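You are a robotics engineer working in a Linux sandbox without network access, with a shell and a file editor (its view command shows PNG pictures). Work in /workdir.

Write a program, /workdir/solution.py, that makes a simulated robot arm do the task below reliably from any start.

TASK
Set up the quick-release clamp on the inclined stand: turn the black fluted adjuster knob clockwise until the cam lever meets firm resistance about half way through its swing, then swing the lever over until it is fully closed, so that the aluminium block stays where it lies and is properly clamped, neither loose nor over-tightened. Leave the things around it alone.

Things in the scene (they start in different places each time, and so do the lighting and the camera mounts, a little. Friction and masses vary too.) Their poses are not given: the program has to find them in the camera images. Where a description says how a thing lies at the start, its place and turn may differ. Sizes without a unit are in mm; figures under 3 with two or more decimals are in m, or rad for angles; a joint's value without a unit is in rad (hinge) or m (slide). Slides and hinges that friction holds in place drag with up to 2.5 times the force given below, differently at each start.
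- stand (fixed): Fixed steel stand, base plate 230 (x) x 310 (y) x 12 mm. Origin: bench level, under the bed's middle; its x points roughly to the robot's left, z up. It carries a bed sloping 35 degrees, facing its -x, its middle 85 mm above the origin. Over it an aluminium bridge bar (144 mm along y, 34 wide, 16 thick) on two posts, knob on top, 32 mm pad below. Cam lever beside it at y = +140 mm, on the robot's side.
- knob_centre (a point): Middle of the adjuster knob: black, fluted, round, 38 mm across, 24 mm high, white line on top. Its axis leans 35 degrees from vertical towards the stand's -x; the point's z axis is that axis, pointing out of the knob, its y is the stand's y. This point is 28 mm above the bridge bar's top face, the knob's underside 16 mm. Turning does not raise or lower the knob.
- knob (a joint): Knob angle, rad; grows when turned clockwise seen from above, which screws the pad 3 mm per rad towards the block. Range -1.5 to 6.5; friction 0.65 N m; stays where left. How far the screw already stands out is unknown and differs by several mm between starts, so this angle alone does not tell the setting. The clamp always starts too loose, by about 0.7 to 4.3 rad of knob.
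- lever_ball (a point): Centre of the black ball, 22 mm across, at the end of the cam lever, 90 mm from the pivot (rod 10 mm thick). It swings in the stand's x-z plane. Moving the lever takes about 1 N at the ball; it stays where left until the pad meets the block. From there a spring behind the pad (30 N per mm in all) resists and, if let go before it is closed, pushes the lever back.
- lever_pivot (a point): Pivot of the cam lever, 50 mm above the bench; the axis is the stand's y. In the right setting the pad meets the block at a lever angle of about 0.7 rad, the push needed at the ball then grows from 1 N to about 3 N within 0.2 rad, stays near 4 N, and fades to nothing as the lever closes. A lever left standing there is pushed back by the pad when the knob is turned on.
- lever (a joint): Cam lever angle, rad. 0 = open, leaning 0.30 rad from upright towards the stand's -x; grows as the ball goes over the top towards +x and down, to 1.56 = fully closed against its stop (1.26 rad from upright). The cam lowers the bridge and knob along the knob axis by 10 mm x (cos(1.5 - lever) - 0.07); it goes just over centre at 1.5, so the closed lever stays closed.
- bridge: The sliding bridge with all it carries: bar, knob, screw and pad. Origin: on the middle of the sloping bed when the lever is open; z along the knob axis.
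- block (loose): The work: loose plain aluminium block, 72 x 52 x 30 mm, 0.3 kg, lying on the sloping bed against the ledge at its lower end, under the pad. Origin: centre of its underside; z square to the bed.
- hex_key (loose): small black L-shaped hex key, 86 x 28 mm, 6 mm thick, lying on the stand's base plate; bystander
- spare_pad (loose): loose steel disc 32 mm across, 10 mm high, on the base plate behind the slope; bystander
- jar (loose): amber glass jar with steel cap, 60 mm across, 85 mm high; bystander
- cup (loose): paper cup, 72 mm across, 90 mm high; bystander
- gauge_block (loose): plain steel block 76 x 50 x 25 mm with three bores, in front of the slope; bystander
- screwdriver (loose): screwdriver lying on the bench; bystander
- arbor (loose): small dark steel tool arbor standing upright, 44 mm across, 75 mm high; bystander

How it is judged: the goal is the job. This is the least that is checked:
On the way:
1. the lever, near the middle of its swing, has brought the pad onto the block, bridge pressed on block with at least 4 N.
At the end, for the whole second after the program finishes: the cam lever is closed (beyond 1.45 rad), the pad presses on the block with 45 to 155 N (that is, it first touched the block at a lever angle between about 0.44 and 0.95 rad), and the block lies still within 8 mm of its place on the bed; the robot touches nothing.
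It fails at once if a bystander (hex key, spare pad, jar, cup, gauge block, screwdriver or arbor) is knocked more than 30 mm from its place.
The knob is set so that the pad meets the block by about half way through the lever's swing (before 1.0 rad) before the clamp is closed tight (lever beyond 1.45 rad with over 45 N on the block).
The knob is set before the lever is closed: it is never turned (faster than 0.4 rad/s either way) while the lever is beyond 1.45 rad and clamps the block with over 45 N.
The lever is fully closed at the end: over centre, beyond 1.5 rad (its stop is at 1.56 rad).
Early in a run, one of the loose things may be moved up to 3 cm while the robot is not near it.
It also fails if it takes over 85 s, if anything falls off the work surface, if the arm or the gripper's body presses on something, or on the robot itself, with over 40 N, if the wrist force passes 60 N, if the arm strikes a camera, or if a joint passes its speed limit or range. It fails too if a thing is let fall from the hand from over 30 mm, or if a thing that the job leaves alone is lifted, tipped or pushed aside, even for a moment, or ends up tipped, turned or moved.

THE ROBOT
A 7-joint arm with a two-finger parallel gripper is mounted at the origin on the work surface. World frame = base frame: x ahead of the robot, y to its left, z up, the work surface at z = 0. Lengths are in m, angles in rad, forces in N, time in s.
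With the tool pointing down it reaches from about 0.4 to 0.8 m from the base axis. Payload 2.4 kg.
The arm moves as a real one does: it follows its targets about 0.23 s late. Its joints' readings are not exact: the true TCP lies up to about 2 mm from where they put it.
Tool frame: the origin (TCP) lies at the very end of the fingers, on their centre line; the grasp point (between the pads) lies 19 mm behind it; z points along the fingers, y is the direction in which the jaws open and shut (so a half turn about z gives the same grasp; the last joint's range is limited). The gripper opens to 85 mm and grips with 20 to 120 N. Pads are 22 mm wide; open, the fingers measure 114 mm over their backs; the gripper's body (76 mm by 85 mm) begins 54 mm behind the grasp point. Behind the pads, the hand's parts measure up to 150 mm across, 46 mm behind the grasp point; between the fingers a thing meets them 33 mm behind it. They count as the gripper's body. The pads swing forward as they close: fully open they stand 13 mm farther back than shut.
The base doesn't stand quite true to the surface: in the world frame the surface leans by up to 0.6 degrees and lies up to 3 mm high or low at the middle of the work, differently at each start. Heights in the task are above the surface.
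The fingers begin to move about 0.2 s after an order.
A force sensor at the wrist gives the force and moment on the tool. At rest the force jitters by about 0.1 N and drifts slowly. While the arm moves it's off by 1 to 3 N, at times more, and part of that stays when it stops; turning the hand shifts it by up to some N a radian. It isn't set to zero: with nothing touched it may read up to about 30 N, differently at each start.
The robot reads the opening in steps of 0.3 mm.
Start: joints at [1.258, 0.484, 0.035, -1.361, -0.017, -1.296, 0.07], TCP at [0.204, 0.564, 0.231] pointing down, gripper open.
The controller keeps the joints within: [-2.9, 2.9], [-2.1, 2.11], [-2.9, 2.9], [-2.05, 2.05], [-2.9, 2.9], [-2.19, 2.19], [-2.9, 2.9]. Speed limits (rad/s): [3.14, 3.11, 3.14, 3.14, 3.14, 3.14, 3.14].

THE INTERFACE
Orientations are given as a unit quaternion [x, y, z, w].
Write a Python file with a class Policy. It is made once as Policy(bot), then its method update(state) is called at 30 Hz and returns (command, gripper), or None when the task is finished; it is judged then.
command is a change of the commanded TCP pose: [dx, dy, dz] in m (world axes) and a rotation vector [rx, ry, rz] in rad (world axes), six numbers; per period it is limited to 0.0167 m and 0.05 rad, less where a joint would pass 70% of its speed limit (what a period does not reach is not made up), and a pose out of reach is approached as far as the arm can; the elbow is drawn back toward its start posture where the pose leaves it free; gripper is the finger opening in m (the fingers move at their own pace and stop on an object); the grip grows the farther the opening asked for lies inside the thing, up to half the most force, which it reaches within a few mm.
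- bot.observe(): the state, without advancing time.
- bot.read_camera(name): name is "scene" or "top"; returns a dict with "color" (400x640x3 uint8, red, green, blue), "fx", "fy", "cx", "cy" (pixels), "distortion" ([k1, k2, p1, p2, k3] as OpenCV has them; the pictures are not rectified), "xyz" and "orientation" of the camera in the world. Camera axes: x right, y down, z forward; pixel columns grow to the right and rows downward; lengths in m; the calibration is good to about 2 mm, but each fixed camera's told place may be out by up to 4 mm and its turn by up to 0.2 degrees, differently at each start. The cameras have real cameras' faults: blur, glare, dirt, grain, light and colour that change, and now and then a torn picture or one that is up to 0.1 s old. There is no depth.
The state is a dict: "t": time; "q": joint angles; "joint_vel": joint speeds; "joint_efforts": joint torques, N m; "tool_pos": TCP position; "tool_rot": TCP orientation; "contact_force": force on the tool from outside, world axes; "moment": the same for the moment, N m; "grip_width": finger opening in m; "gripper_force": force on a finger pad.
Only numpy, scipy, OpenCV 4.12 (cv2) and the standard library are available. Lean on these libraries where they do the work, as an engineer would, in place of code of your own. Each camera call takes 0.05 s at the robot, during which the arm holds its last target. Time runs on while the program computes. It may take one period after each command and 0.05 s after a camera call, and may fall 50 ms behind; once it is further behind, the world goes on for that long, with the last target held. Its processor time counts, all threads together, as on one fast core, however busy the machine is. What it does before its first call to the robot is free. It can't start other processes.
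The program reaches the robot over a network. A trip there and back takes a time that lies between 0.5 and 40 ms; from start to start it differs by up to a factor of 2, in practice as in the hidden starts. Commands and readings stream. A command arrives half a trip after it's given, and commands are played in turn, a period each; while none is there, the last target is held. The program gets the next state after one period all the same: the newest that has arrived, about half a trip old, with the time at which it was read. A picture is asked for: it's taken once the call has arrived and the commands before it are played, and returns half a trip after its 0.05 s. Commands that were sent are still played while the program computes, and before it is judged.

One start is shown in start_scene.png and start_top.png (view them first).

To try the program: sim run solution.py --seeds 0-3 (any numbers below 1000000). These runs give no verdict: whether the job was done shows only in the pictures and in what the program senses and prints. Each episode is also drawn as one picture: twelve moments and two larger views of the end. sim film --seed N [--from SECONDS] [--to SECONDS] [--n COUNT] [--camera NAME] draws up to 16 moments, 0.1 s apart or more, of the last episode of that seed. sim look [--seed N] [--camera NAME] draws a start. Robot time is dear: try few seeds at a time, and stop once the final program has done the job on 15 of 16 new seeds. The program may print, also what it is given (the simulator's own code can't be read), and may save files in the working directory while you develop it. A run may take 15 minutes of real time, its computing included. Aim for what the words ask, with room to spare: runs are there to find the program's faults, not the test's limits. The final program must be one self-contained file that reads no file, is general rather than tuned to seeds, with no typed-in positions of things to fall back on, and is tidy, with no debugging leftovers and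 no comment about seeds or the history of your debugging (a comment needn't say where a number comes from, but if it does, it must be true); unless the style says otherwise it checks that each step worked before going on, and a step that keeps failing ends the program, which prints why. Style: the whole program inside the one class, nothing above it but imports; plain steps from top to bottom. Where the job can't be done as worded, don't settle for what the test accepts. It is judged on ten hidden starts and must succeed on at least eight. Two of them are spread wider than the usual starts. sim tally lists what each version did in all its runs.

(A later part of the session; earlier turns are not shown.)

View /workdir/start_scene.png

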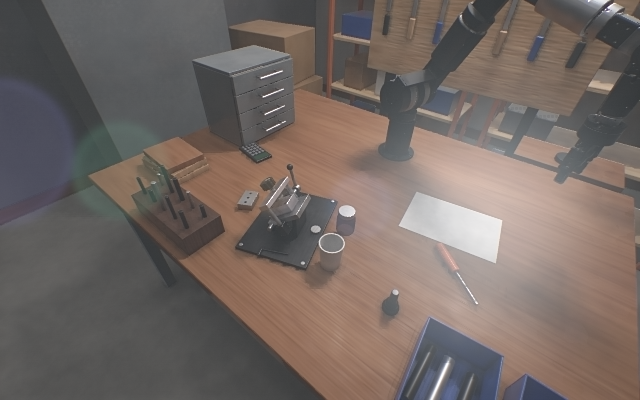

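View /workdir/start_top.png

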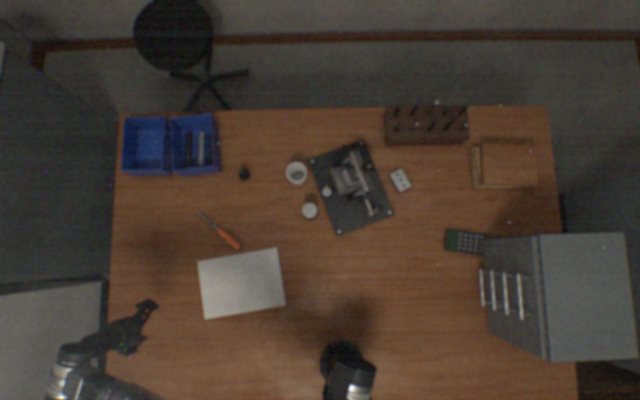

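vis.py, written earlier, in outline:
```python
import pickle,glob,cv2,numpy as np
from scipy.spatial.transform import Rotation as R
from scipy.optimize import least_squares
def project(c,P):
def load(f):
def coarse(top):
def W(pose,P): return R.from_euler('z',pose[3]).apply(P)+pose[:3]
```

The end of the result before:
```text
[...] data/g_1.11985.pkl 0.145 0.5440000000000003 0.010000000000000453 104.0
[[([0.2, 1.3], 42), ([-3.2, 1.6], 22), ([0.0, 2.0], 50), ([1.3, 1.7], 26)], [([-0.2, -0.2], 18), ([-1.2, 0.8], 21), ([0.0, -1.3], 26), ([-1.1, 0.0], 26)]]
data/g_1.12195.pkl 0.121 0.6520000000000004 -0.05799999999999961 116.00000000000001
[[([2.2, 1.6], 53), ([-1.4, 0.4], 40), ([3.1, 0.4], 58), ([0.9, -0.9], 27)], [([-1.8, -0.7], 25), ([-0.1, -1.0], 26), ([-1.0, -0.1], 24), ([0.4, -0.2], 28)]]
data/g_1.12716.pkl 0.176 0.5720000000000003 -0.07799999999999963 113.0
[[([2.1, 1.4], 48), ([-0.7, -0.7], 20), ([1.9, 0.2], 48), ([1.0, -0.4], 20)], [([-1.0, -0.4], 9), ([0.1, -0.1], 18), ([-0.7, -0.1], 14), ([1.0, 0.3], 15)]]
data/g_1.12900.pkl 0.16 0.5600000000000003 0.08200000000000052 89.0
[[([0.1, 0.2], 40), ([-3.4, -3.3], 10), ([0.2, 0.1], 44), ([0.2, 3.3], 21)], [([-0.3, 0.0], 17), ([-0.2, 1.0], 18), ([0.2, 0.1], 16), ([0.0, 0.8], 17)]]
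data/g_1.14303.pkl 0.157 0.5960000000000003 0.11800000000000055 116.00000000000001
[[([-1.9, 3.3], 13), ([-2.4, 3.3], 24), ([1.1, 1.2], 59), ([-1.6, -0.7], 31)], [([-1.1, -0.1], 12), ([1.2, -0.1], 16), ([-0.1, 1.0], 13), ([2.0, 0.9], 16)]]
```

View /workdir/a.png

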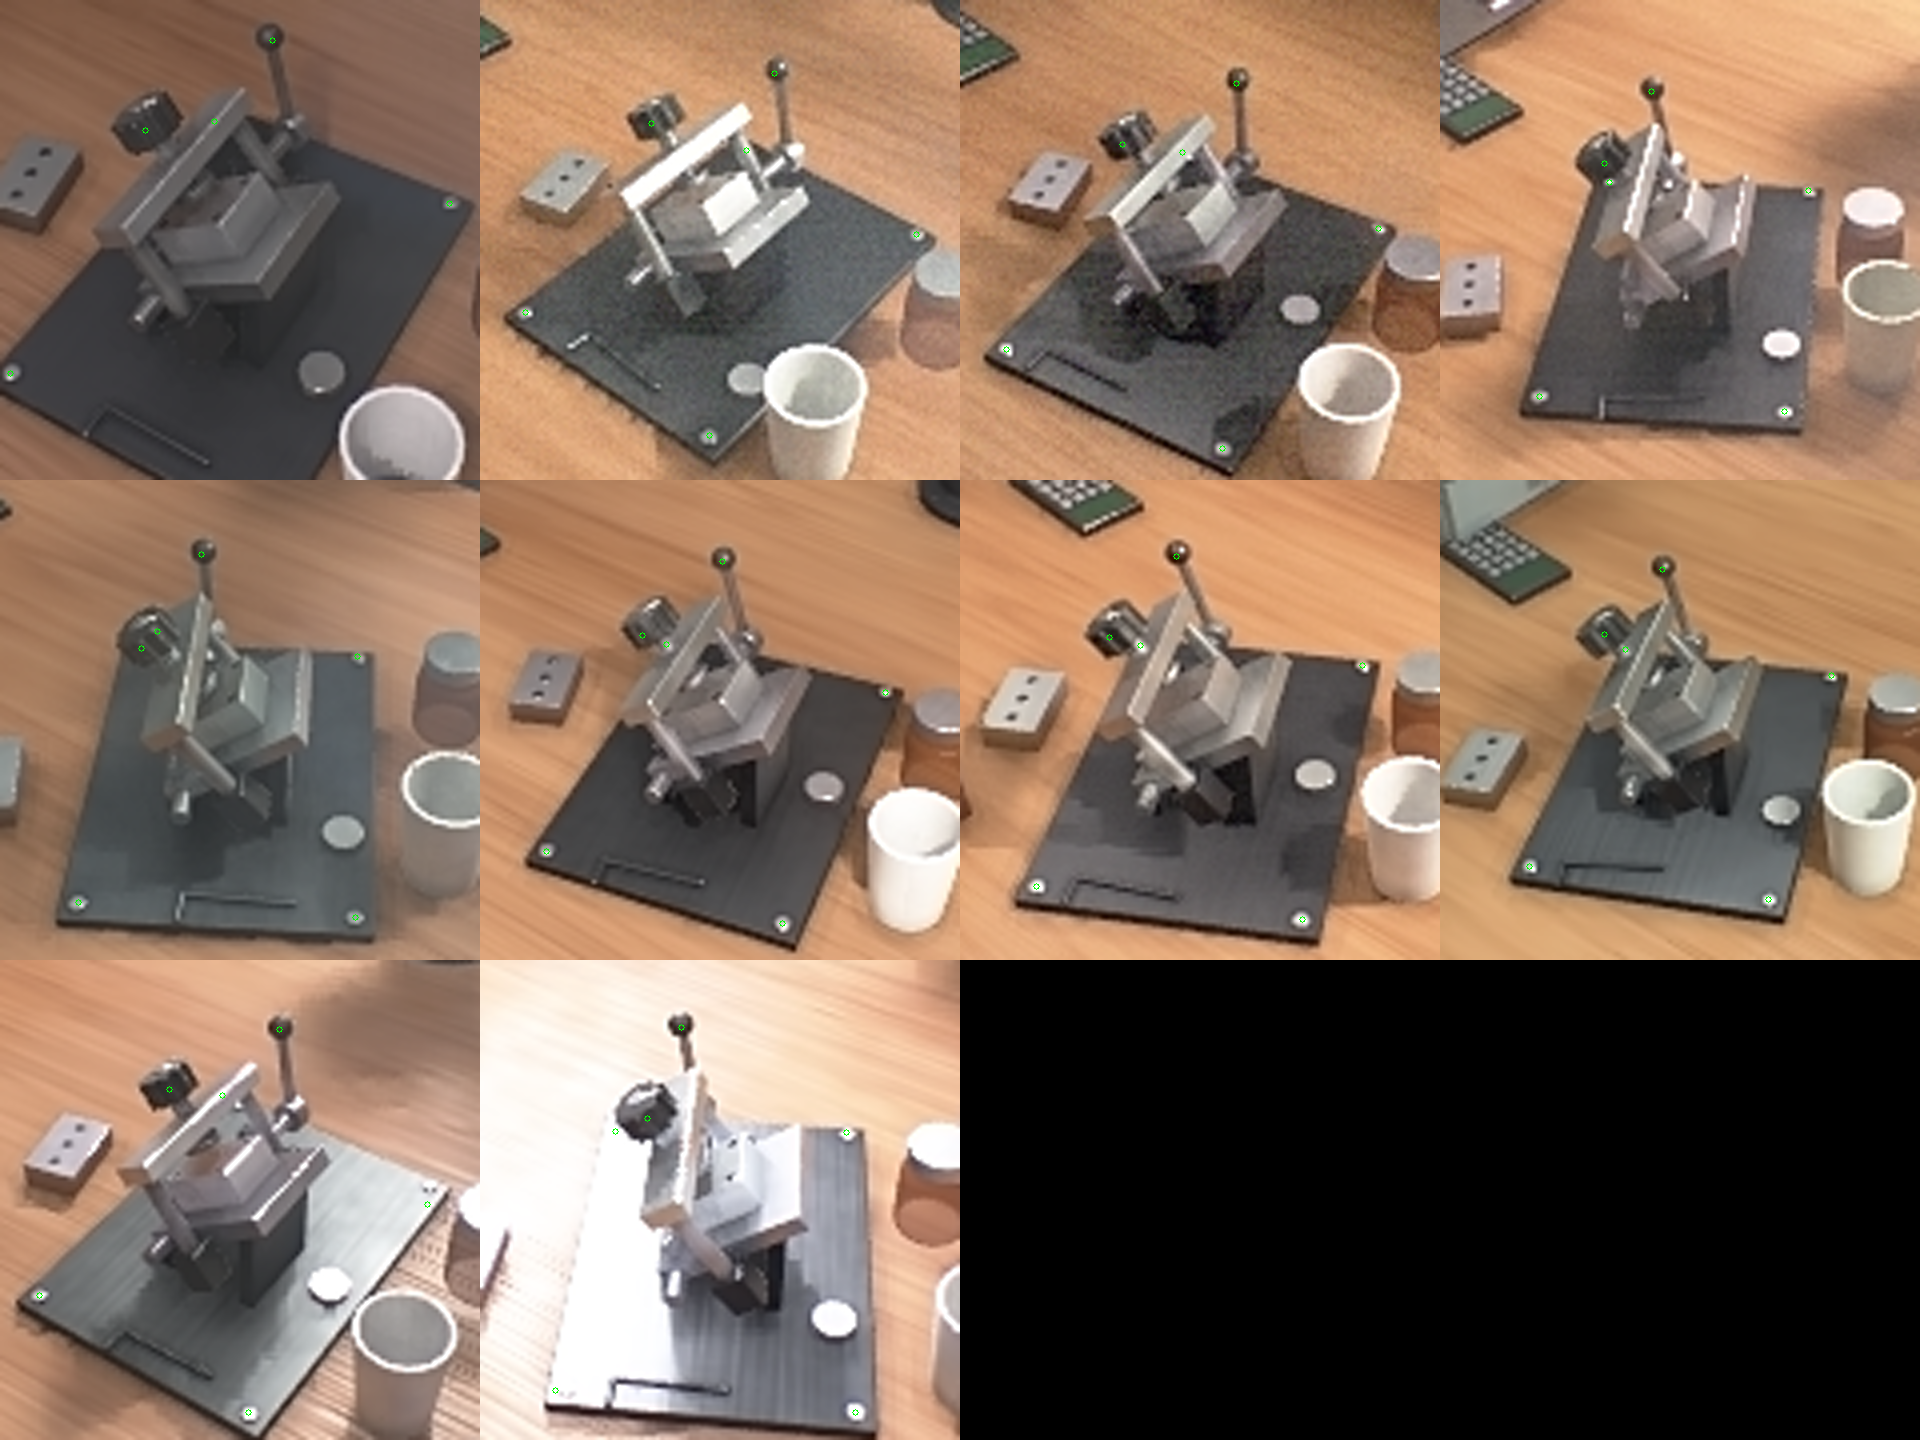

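```bash
cd /workdir; cat > ba.py <<'E'
from vis import *
D=pickle.load(open('data/D.pk','rb')); n=len(D)
def cblob(c,uv,rad,sig):
    im=c['color']; g=(im[...,0]-im[...,2])+0.15*im.mean(2)
    return blob(dict(color=g[...,None]),uv,-1,rad,sig)[0]
ball=[cblob(d[0],d[4][0],3,2.0) for d in D]; knob=[cblob(d[0],d[5][0],3,3.2) for d in D]
def res(p):
    g=p[:9]; r=[]
    B=np.array([[i*g[0],j*g[1],.015] for i in(-1,1) for j in (-1,1)])
    for k,(sc,top,_,obs,_,_) in enumerate(D):
        q=p[9+8*k:17+8*k]; pose=q[:4]
        r+=list(((project(sc,W(pose,B))+q[4:6]-[o[0] for o in obs[0]])[[0,2,3]]).ravel()/.3)
        r+=list(((project(top,W(pose,B))+q[6:8]-[o[0] for o in obs[1]])).ravel()/.3)
        r+=list(project(sc,W(pose,g[2:5]))[0]+q[4:6]-ball[k])*3
        r+=list(project(sc,W(pose,g[5:8]))[0]+q[4:6]-knob[k])
        r+=list(q[4:8]/1.0)+[q[2]/.002]
    r+=[(g[3]-g[6]-.14)/.0003,(g[4]-.136)/.0003,g[8]]
    return np.array(r)
p0=np.r_[.1,.14,-.06,.12,.136,-.06,-.02,.17,0,np.concatenate([np.r_[d[2],0,0,0,0] for d in D])]
s=least_squares(res,p0,loss='soft_l1',x_scale='jac'); s=least_squares(res,s.x,loss='cauchy',x_scale='jac')
np.set_printoptions(precision=4,suppress=True,linewidth=200)
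print(s.x[:9]); print(s.x[9:].reshape(-1,8)); print(np.round(s.fun[:-3].reshape(n,-1),1))
g=s.x; tiles=[]
for k,d in enumerate(D):
    sc=d[0];q=g[9+8*k:17+8*k];pose=q[:4]
    c0=project(sc,W(pose,[0,0.1,.1]))[0].astype(int)-[40,40]
    t=cv2.resize(sc['color'][c0[1]:c0[1]+80,c0[0]:c0[0]+80,::-1].astype(np.uint8),None,fx=6,fy=6,interpolation=cv2.INTER_CUBIC)
    for th in (0,.7,1.0,1.56):
        P=g[2:5]+.09*np.array([np.sin(th-.3)+np.sin(.3),0,np.cos(th-.3)-np.cos(.3)])
        cv2.circle(t,tuple(((project(sc,W(pose,P))[0]+q[4:6]-c0)*6+2.5).astype(int).tolist()),19,(0,255,0),1)
    tiles.append(t)
while len(tiles)%4: tiles.append(tiles[0]*0)
cv2.imwrite('a.png',np.vstack([np.hstack(tiles[i:i+4]) for i in range(0,len(tiles),4)]))
E
python3 ba.py
```

View /workdir/a.png

```text
[ 0.0994  0.1419 -0.0462  0.1237  0.136  -0.0601 -0.0164  0.1635 -0.    ]
[[ 0.6937  0.082   0.0033  1.6584  0.2176 -0.0798  0.3262  0.1967]
 [ 0.5495  0.0182  0.0011  1.5093  0.3739 -2.0536  0.1985 -0.5156]
 [ 0.5581 -0.0132 -0.0009  1.6957 -0.1041  0.1081 -0.2168  0.6288]
 [ 0.5239 -0.0717  0.0009  2.0815  0.2438 -0.1415  0.3819  1.0688]
 [ 0.5825  0.0316 -0.0014  2.0888 -0.9997  0.0123 -0.4047  1.1833]
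 [ 0.5449  0.0141 -0.0002  1.7994  0.0093  0.6059  0.4404  0.0466]
 [ 0.6527 -0.0528 -0.0001  2.0464  0.595  -0.6271  0.7421 -0.3716]
 [ 0.5707 -0.0763 -0.0006  1.9875  0.8625  0.1682  0.295  -0.4334]
 [ 0.5588  0.0834 -0.0001  1.5544 -0.1435 -0.2398  0.2705  0.1577]
 [ 0.5999  0.1195 -0.0003  2.0522  0.0294  0.0308  0.8237  1.4359]]
[[ -0.1  -0.1   0.1  -0.   -0.8  -0.1  -0.5   0.1   0.2  -0.3   0.8   0.5  -0.4  -0.3   0.4   0.5   0.4   0.5   0.4   0.5   0.6  -0.1   0.2  -0.1   0.3   0.2   1.6]
 [  0.3  -0.7  -0.2   2.5  -0.3   0.2  -0.4   0.    0.4   0.   -0.    0.4  -0.   -0.3  -0.    0.   -0.    0.   -0.    0.    0.5   0.    0.4  -2.1   0.2  -0.5   0.5]
 [  0.9  -1.    0.1   1.   -0.2   0.3   0.5  -0.8   0.3   0.6  -0.6  -0.1  -0.1  -0.   -1.5  -0.3  -1.5  -0.3  -1.5  -0.3   0.1  -0.3  -0.1   0.1  -0.2   0.6  -0.4]
 [  1.1  -1.    0.1  -0.1  -0.2   2.7   0.    0.3  -0.4   0.3   0.1  -0.3   0.1  -0.5  -0.5   0.5  -0.5   0.5  -0.5   0.5  -0.4  -0.    0.2  -0.1   0.4   1.1   0.4]
 [ -0.2  -0.3   0.1   0.1   0.3   2.   -0.2  -0.2   0.4   0.2  -0.6  -0.3   0.5   0.1  -3.6  -0.2  -3.6  -0.2  -3.6  -0.2   0.7  -0.3  -1.    0.   -0.4   1.2  -0.7]
 [  0.3  -0.1  -0.8   0.3  -0.   -1.3  -0.   -0.4   0.1   0.2  -0.3   0.4   0.1  -0.2   1.6   0.    1.6   0.    1.6   0.   -0.8   0.7   0.    0.6   0.4   0.   -0.1]
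 [  0.1   0.1  -1.3  -0.   -0.2   0.4  -0.4  -1.    0.1   0.3  -0.4  -0.1   0.9   0.6   2.3  -0.2   2.3  -0.2   2.3  -0.2   0.5  -0.3   0.6  -0.6   0.7  -0.4  -0. ]
 [ -0.5  -1.    0.4   0.7  -0.4   0.3  -0.4  -0.5   0.4  -0.2   0.4   0.4  -0.5   0.5   1.4  -0.6   1.4  -0.6   1.4  -0.6  -0.9   0.5   0.9   0.2   0.3  -0.4  -0.3]
 [  0.3  -0.1  -0.6  -0.2   0.8 -13.4   0.2  -0.1  -0.   -0.2  -0.6  -0.3   0.2   0.8  -0.2   0.5  -0.2   0.5  -0.2   0.5  -0.3   0.2  -0.1  -0.2   0.3   0.2  -0. ]
 [  9.2  -1.7  -0.1  -0.    0.5   1.9   0.1  -0.1  -0.3  -0.3  -0.3  -0.    0.3   0.3  -0.5   0.1  -0.5   0.1  -0.5   0.1  -4.5  -0.    0.    0.    0.8   1.4  -0.1]]
```

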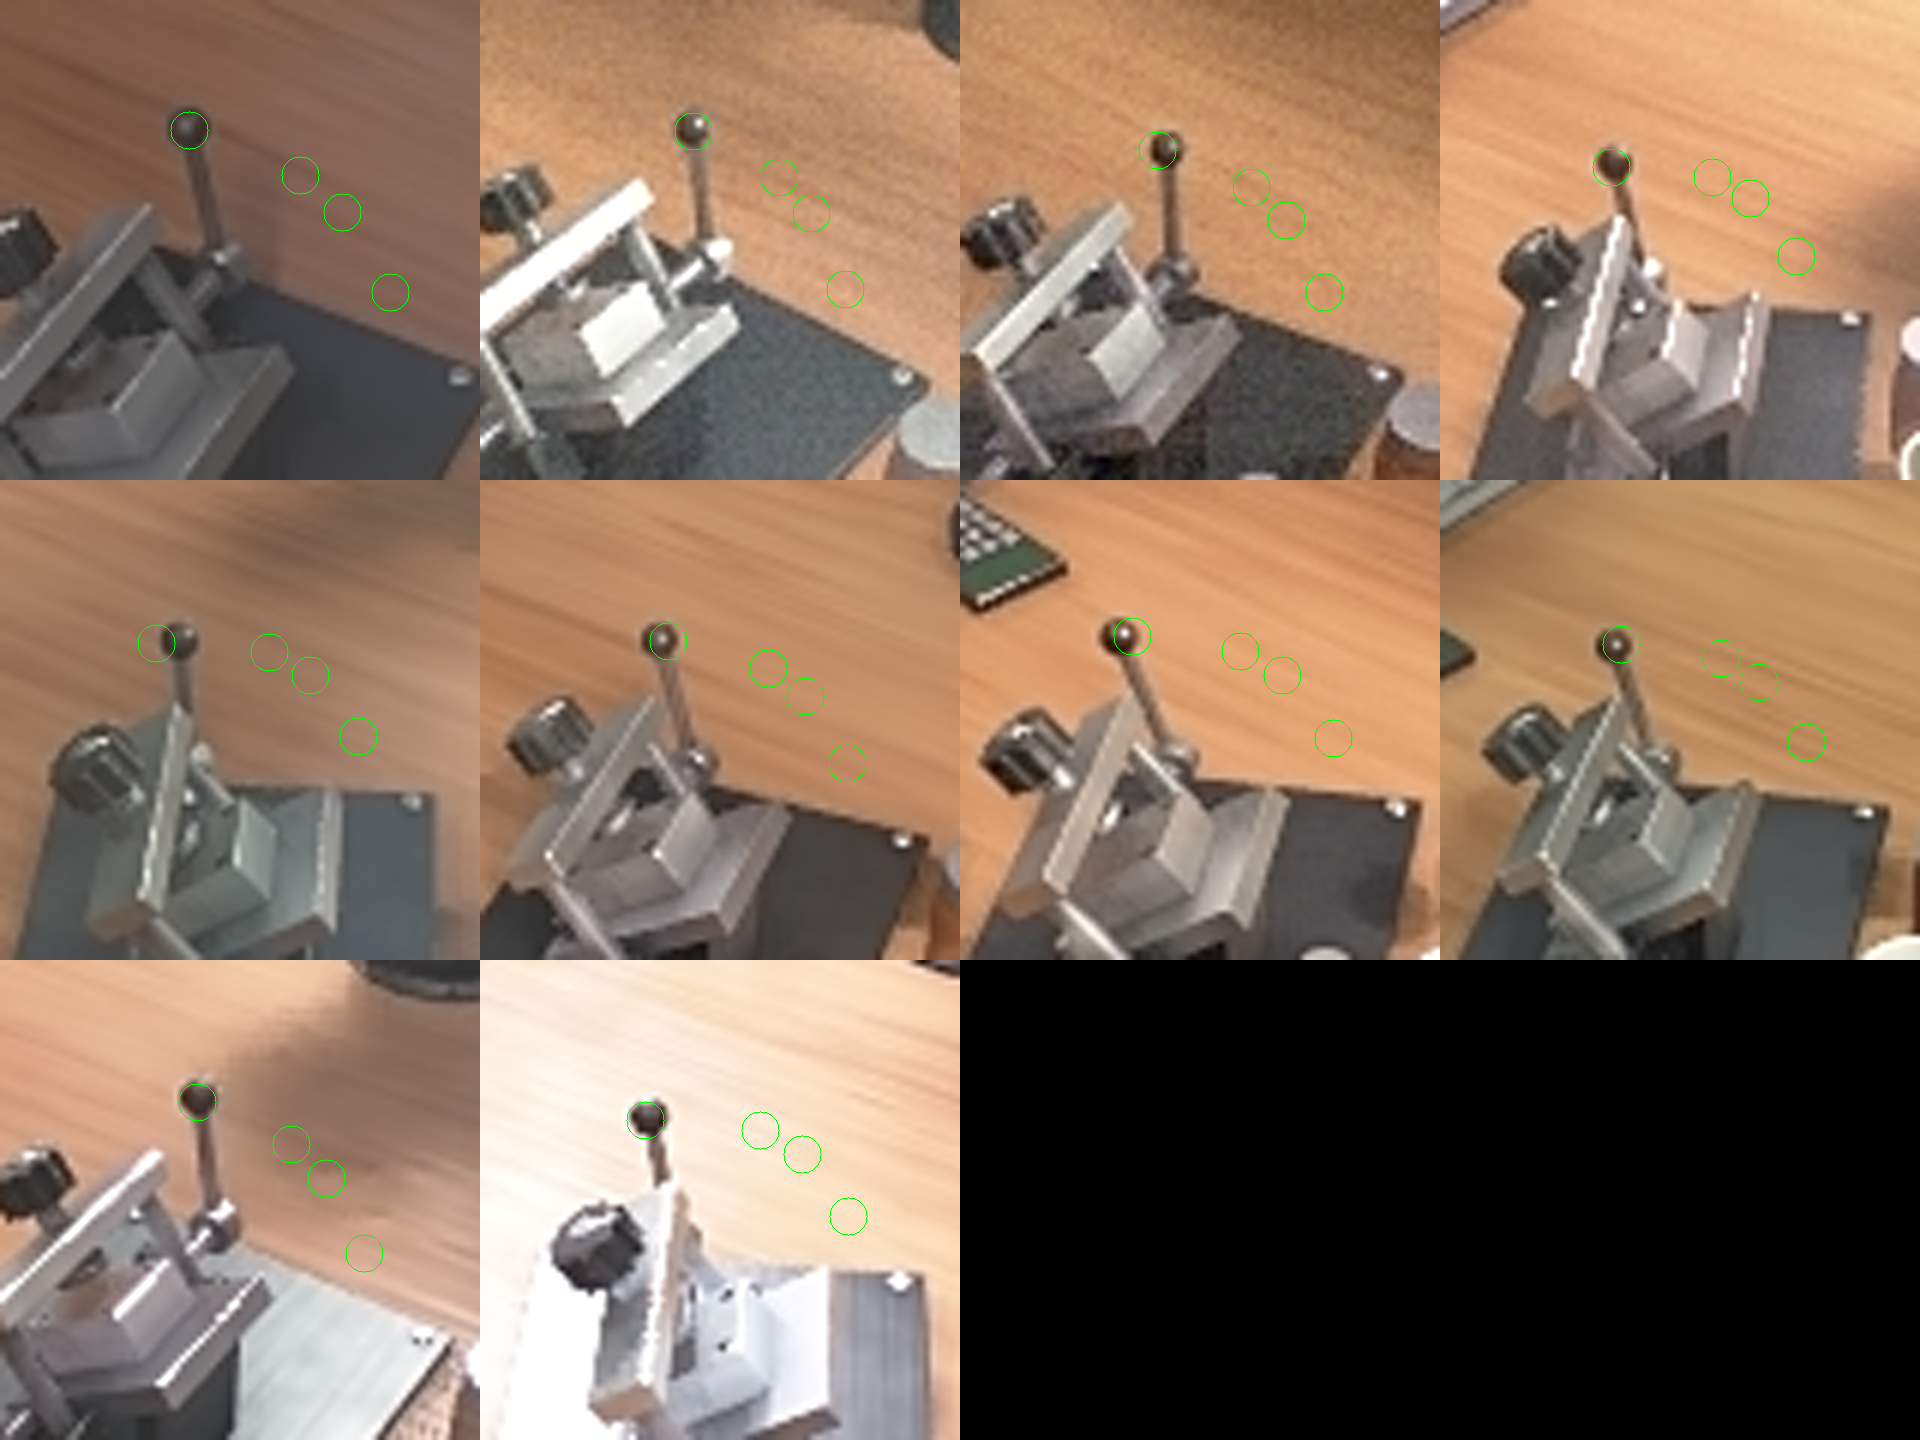

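```bash
cd /workdir; cat > dev.py <<'E'
import cv2, pickle
import numpy as np
from scipy.optimize import least_squares
from scipy.spatial.transform import Rotation

class Policy:
    DT=1/30
    SLOPE=np.radians(35)
    AXIS=np.array([-np.sin(SLOPE),0,np.cos(SLOPE)])
    PLATE=np.array([-0.002,0.016,0.012])
    BOLTS=PLATE+np.array([[x,y,0.003] for x in (-0.1,0.1) for y in (-0.142,0.142)])
    PIVOT=np.array([-0.025,0.140,0.050])
    KNOB=np.array([0,0,0.085])+0.100*AXIS
    def __init__(self,bot):
        self.bot=bot; self.opening=0.085; self.steps=self.job(); self.log=[]; self.pics=[]; self.tag=''
        self.pos=np.zeros(3); self.spin=0; self.tilt=0
    def update(self,state):
        self.state=state
        self.log.append(dict(state,tag=self.tag,pos=self.pos.copy(),spin=self.spin,tilt=self.tilt))
        try: return next(self.steps),self.opening
        except (StopIteration,RuntimeError) as e:
            print('end',e)
            pickle.dump(dict(log=self.log,pics=self.pics,origin=self.origin,yaw=self.yaw,shift=self.shift),open('/workdir/data/r_%s.pkl'%self.key,'wb'))
            return None
    @staticmethod
    def project(cam,points):
        to_cam=Rotation.from_quat(cam['orientation']).inv()
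        K=np.array([[cam['fx'],0,cam['cx']],[0,cam['fy'],cam['cy']],[0,0,1]])
        p=to_cam.apply(np.reshape(points,(-1,3))-cam['xyz'])
        return cv2.projectPoints(p,np.zeros(3),np.zeros(3),K,np.asarray(cam['distortion'],float))[0][:,0]
    def picture(self,name,count):
        shots=[self.bot.read_camera(name) for _ in range(count)]
        return dict(shots[0],color=np.median([s['color'] for s in shots],axis=0).astype(np.float32))
    def world(self,p): return self.origin+Rotation.from_euler('z',self.yaw).apply(p)
    def local(self,v): return Rotation.from_euler('z',-self.yaw).apply(v)
    def ball(self,a):
        a=np.asarray(a)-0.3
        return self.PIVOT+0.09*np.stack([np.sin(a),0*a,np.cos(a)],-1)
    @staticmethod
    def drop(a): return 0.01*(np.cos(1.5-a)-0.07)
    @staticmethod
    def peak(resp,uv,rad):
        p=cv2.resize(cv2.getRectSubPix(resp,(2*rad+1,2*rad+1),tuple(uv)),None,fx=9,fy=9,interpolation=cv2.INTER_LANCZOS4)
        _,m,_,l=cv2.minMaxLoc(p); return uv+(np.array(l)-4)/9-rad,m
    @staticmethod
    def spots(g,sig): return cv2.GaussianBlur(g,(0,0),sig)-cv2.GaussianBlur(g,(0,0),2*sig)
    def find_stand(self):
        sc,top=self.picture('scene',5),self.picture('top',5)
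        self.key='%.5f'%sc['xyz'][0]; self.pics.append(('init',sc,top))
        s=.005; xs=np.arange(.15,1.05,s); ys=np.arange(-.55,.55,s)
        X,Y=np.meshgrid(xs,ys); uv=self.project(top,np.dstack([X,Y,0*X+.012])).reshape(*X.shape,2).astype(np.float32)
        im=cv2.remap(top['color'],uv,None,cv2.INTER_LINEAR)
        w=(im[...,0]-im[...,2])/(im.sum(2)+30)
        g=np.arange(-44,45)*s; gx,gy=np.meshgrid(g,g); best=(-1,)
        for a in np.radians(np.arange(20,171,2)):
            u=gx*np.cos(a)+gy*np.sin(a); v=-gx*np.sin(a)+gy*np.cos(a)
            d=np.maximum(abs(u)-.115,abs(v)-.155)
            ins=d<0; ring=(d>0)&(d<.02); rim=ins&(d>-.02)
            T=(ring/ring.sum()-.5*ins/ins.sum()-.5*rim/rim.sum()).astype(np.float32)
            _,m,_,l=cv2.minMaxLoc(cv2.matchTemplate(w,T,cv2.TM_CCORR))
            if m>best[0]: best=(m,xs[l[0]+44],ys[l[1]+44],a)
        self.yaw=best[3]; self.origin=np.array([best[1],best[2],.012])-Rotation.from_euler('z',self.yaw).apply(self.PLATE)
        seen=[]
        for c in (sc,top):
            r=self.spots(c['color'].mean(2),1.1)
            seen.append(np.array([self.peak(r,u,4)[0] for u in self.project(c,self.world(self.BOLTS))]))
        def res(p):
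            B=p[:3]+Rotation.from_euler('z',p[3]).apply(self.BOLTS)
            return np.r_[(self.project(sc,B)+p[4:6]-seen[0]).ravel()/.4,(self.project(top,B)+p[6:8]-seen[1]).ravel()/.4,p[4:]/1.5,p[2]/.003]
        p=np.r_[self.origin,self.yaw,0,0,0,0]
        for loss in ('soft_l1','cauchy'):
            f=least_squares(res,p,loss=loss,x_scale='jac'); p=f.x
        self.origin,self.yaw,self.shift=p[:3],p[3],p[4:6]
        print(np.round(p,4),np.round(f.fun[:16],1))
    def see_lever(self,count=3):
        c=self.picture('scene',count)
        th=np.arange(-.2,1.8,.005); arc=self.project(c,self.world(self.ball(th)))+self.shift
        red=cv2.morphologyEx(c['color'][...,0],cv2.MORPH_OPEN,np.ones((3,3)))
        r=-self.spots(np.log(red+30),2.2)
        along=cv2.remap(r,arc[None].astype(np.float32),None,cv2.INTER_LINEAR)[0]
        uv,m=self.peak(r,arc[along.argmax()],3)
        d=np.linalg.norm(arc-uv,axis=1); a=th[d.argmin()]
        self.pics.append((self.tag,self.state['t'],uv,a,m,d.min(),len(self.log),c['color'][60:260,180:420].astype(np.uint8)))
        return a
    def rot(self,tilt,spin):
        return Rotation.from_euler('ZYXZ'[:3],[self.yaw,-tilt,np.pi])*Rotation.from_euler('z',spin)
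    def step(self,pos,tilt,spin):
        r=self.rot(tilt,spin)
        cmd=np.r_[self.world(pos)-self.world(self.pos),(r*self.r.inv()).as_rotvec()]
        self.pos,self.tilt,self.spin,self.r=np.array(pos),tilt,spin,r
        return cmd
    def wait(self,s):
        for _ in range(round(s/self.DT)): yield np.zeros(6)
    def move(self,pos,tilt=None,spin=None,speed=.25):
        tilt=self.tilt if tilt is None else tilt; spin=self.spin if spin is None else spin
        a=np.r_[self.pos,self.tilt,self.spin]; b=np.r_[pos,tilt,spin]
        T=max(np.linalg.norm(b[:3]-a[:3])/speed,np.linalg.norm(b[3:]-a[3:])/.9,.4); n=int(T/self.DT)
        for i in range(1,n+1):
            u=i/n; p=a+(b-a)*u*u*(3-2*u); yield self.step(p[:3],p[3],p[4])
    def here(self): return self.local(self.state['tool_pos']-self.origin)
    def tare(self):
        f=[]
        for _ in range(8): f.append(self.state['contact_force']); yield np.zeros(6)
        self.bias=np.mean(f,0)
    def force(self): return self.local(self.state['contact_force']-self.bias)
    def give(self):
        f=self.force(); return np.clip(f*0.00015,-.005,.005)*self.DT
    def relax(self,s,mask=np.ones(3)):
        for _ in range(round(s/self.DT)): yield self.step(self.pos+self.give()*mask,self.tilt,self.spin)
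    def swing(self,a,b,rate):
        n=int(abs(b-a)/rate/self.DT); th=np.linspace(a,b,n+1)
        for p,q in zip(th,th[1:]):
            t=np.array([np.cos(q-.3),0,-np.sin(q-.3)]); g=self.give(); g-=t*(g@t)
            if np.linalg.norm(self.force())>30: raise RuntimeError('force')
            yield self.step(self.pos+self.ball(q)-self.ball(p)+g,self.tilt,self.spin)
    def grip_lever(self):
        a=self.see_lever(); print('lever',a,self.pics[-1][4:6])
        self.opening=.05; self.tag='tolever'
        yield from self.move(self.ball(a)+[0,0,.09],0,np.pi)
        yield from self.wait(.6); print('err',self.here()-self.pos,(Rotation.from_quat(self.state['tool_rot'])*self.r.inv()).as_rotvec(),self.state['q'])
        self.tag='down'
        yield from self.move(self.ball(a)-[0,0,.014],speed=.1)
        yield from self.wait(.6); yield from self.tare()
        self.tag='gripball'; self.opening=.019
        yield from self.relax(2.0)
        print('ball',self.state['grip_width'],self.state['gripper_force'],self.force(),self.pos-self.ball(a))
        return a
    def job(self):
        self.find_stand()
        self.pos=self.here(); self.r=Rotation.from_quat(self.state['tool_rot'])
        self.spin=(self.rot(0,0).inv()*self.r).as_rotvec()[2]
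        yield from self.move(self.pos+[0,0,.04])
        a=yield from self.grip_lever()
        self.tag='swing1'
        yield from self.swing(a,1.0,.3); self.tag='hold'; yield from self.wait(1)
        self.opening=.05; self.tag='release'; yield from self.wait(.8)
        yield from self.move(self.pos+[0,0,.13])
        knob=self.KNOB-self.drop(1.0)*self.AXIS
        self.opening=.065; self.tag='toknob'
        yield from self.move(knob+.07*self.AXIS,self.SLOPE)
        self.tag='wind'; yield from self.wait(.5)
        yield from self.move(self.pos,spin=self.spin-(self.state['q'][6]+2.5)); yield from self.wait(.5)
        print('lever',self.see_lever(),self.state['q'],'err',self.here()-self.pos)
        self.tag='down'
        yield from self.move(knob-.014*self.AXIS,speed=.07); yield from self.wait(.6); yield from self.tare()
        self.tag='gripknob'; self.opening=.036; yield from self.relax(1.5); self.opening=.02; yield from self.relax(1.5)
        print('knob',self.state['grip_width'],self.state['gripper_force'],self.force(),self.pos-knob+.014*self.AXIS,self.see_lever())
        self.tag='turn'
        while self.state['q'][6]<2.6:
            for _ in range(6):
                yield self.step(self.pos+self.give(),self.tilt,self.spin+.45*self.DT)
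                if np.linalg.norm(self.force())>40: raise RuntimeError('force')
            if self.see_lever(1)<.84: break
        self.tag='held'; yield from self.relax(1); print('lever',self.see_lever())
        self.opening=.065; self.tag='release'; yield from self.wait(.8); print('lever',self.see_lever())
        yield from self.move(self.pos+.08*self.AXIS)
        yield from self.move(self.pos,spin=np.pi)
        a=yield from self.grip_lever()
        self.tag='back'; yield from self.swing(a,.3,.3); yield from self.wait(.5)
        self.tag='close'; yield from self.swing(.3,1.55,.2);  self.tag='hold'; yield from self.wait(1)
        self.opening=.05; self.tag='release'; yield from self.wait(.8)
        yield from self.move(self.pos+[0,0,.15]); yield from self.wait(.5); print('lever',self.see_lever())
E
cat > plot.py <<'E'
import pickle,sys,cv2,numpy as np
from scipy.spatial.transform import Rotation as R
def panel(x,ys,title,w=1800,h=260,tags=None):
    im=np.full((h,w,3),255,np.uint8); ys=np.array(ys,float).reshape(len(x),-1); lo,hi=np.nanmin(ys),np.nanmax(ys)+1e-9
    X=(60+(x-x.min())/(np.ptp(x))*(w-70)).astype(int); f=lambda v:(h-15-(v-lo)/(hi-lo)*(h-35))
    st=10**np.floor(np.log10((hi-lo)/2)); st*= 2 if (hi-lo)/st>10 else 1
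    for v in np.arange(np.ceil(lo/st)*st,hi,st):
        cv2.line(im,(60,int(f(v))),(w,int(f(v))),(220,220,220)); cv2.putText(im,'%.3g'%v,(2,int(f(v))+4),0,.4,(0,0,0))
    if tags:
        for i in range(len(x)):
            if i==0 or tags[i]!=tags[i-1]: cv2.line(im,(X[i],0),(X[i],h),(200,200,200)); cv2.putText(im,'%s %.0f'%(tags[i],x[i]),(X[i],24+11*(i%3)),0,.38,(0,0,0))
    for k in range(ys.shape[1]):
        ok=~np.isnan(ys[:,k]); cv2.polylines(im,[np.c_[X[ok],f(ys[ok,k])].astype(np.int32)],False,[(0,0,255),(0,160,0),(255,0,0),(0,0,0)][k%4])
    cv2.putText(im,title,(70,12),0,.5,(0,0,0)); return im
if __name__=='__main__':
    d=pickle.load(open(sys.argv[1],'rb')); L=d['log']; g=lambda k:np.array([l[k] for l in L]); t=g('t'); tags=list(g('tag'))
    Z=R.from_euler('z',-d['yaw']); F=Z.apply(g('contact_force')-L[0]['contact_force']); P=Z.apply(g('tool_pos')-d['origin'])
    M=R.from_quat(g('tool_rot')).inv().apply(g('moment')-L[0]['moment'])
    lev=np.full(len(t),np.nan)
    for p in d['pics'][1:]: lev[p[6]-1]=p[3]
    e=np.clip((P[7:]-g('pos')[:-7])*1e3,-4,4); e=np.r_[e[:7],e]
    cv2.imwrite('a.png',np.vstack([panel(t,F,'F stand',tags=tags,h=450),panel(t,M,'M tool',tags=tags),panel(t,e,'err mm',tags=tags),panel(t,np.c_[g('grip_width')*1e3,g('gripper_force')],'grip',tags=tags,h=200),panel(t,lev,'lever',tags=tags,h=200)]))
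E
sim run dev.py --seeds 0; python3 plot.py data/r_1.10861.pkl; ls pics
```

View /workdir/a.png

```text
seed 0: ran (52.05 s)
  peaks (forces smoothed over 0.04 s; joint_speed as a share of its limit): {'wrist_N': 29.66, 'joint_speed': 0.53}
  printed:
    [ 5.6250e-01  1.6500e-02  2.0000e-04  1.5075e+00  4.7990e-01 -1.3742e+00
     -4.6680e-01 -1.4398e+00] [ 0.1 -0.8 -2.9 -5.2  0.1  0.5 -0.   0.5  0.2 -0.1  0.6  0.1 -0.2  0.2
     -0.4 -0.1]
    lever 0.005000000000000171 (0.19159285724163055, np.float64(0.7203979139432326))
    err [ 0.00075476 -0.00050055  0.00121053] [-0.00159346 -0.00050827  0.00051417] [ 0.52115038  0.24484691 -0.56895259 -1.77396507  0.1410147  -1.16323309
      1.54388868]
    ball 0.019856 37.46742904186249 [ 0.29487753 -4.85865058  1.02049458] [ 5.18613531e-05 -1.47054933e-03 -1.33961000e-02]
    lever 0.9800000000000011 [-0.70011118  0.4953593   0.44731565 -1.47617792  0.39557243 -1.37462307
     -2.32110502] err [ 0.00034723 -0.00016865  0.00132078]
    knob 0.036448 61.07392609119415 [ 0.75410176 -4.933574    2.33355611] [ 0.0002683  -0.0020763   0.00112503] 0.9800000000000011
    lever 0.7050000000000007
    lever 0.6950000000000007
    lever 0.6950000000000007 (0.25723785161972046, np.float64(1.9549860940953268))
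    err [ 2.36009781e-05 -5.63863308e-04  9.53687628e-04] [-0.00092573  0.00028152 -0.00087262] [ 0.22797564  0.1336403  -0.07053226 -1.85692898  0.00932747 -1.15179202
      1.78982957]
    ball 0.019856 35.11771202087402 [-0.1106051  -5.02145364  0.74442843] [-0.00010544 -0.00123159 -0.01387727]
    lever 1.4700000000000015
    end 
seed 0 drawn, picture: /workdir/pics/film_11_0.png
1 run
film_10_4.png
film_10_5.png
film_10_6.png
film_10_7.png
film_10_8.png
film_10_9.png
film_11_0.png
film_4_0.png
film_4_1.png
film_4_2.png
film_4_3.png
look_1.png
```

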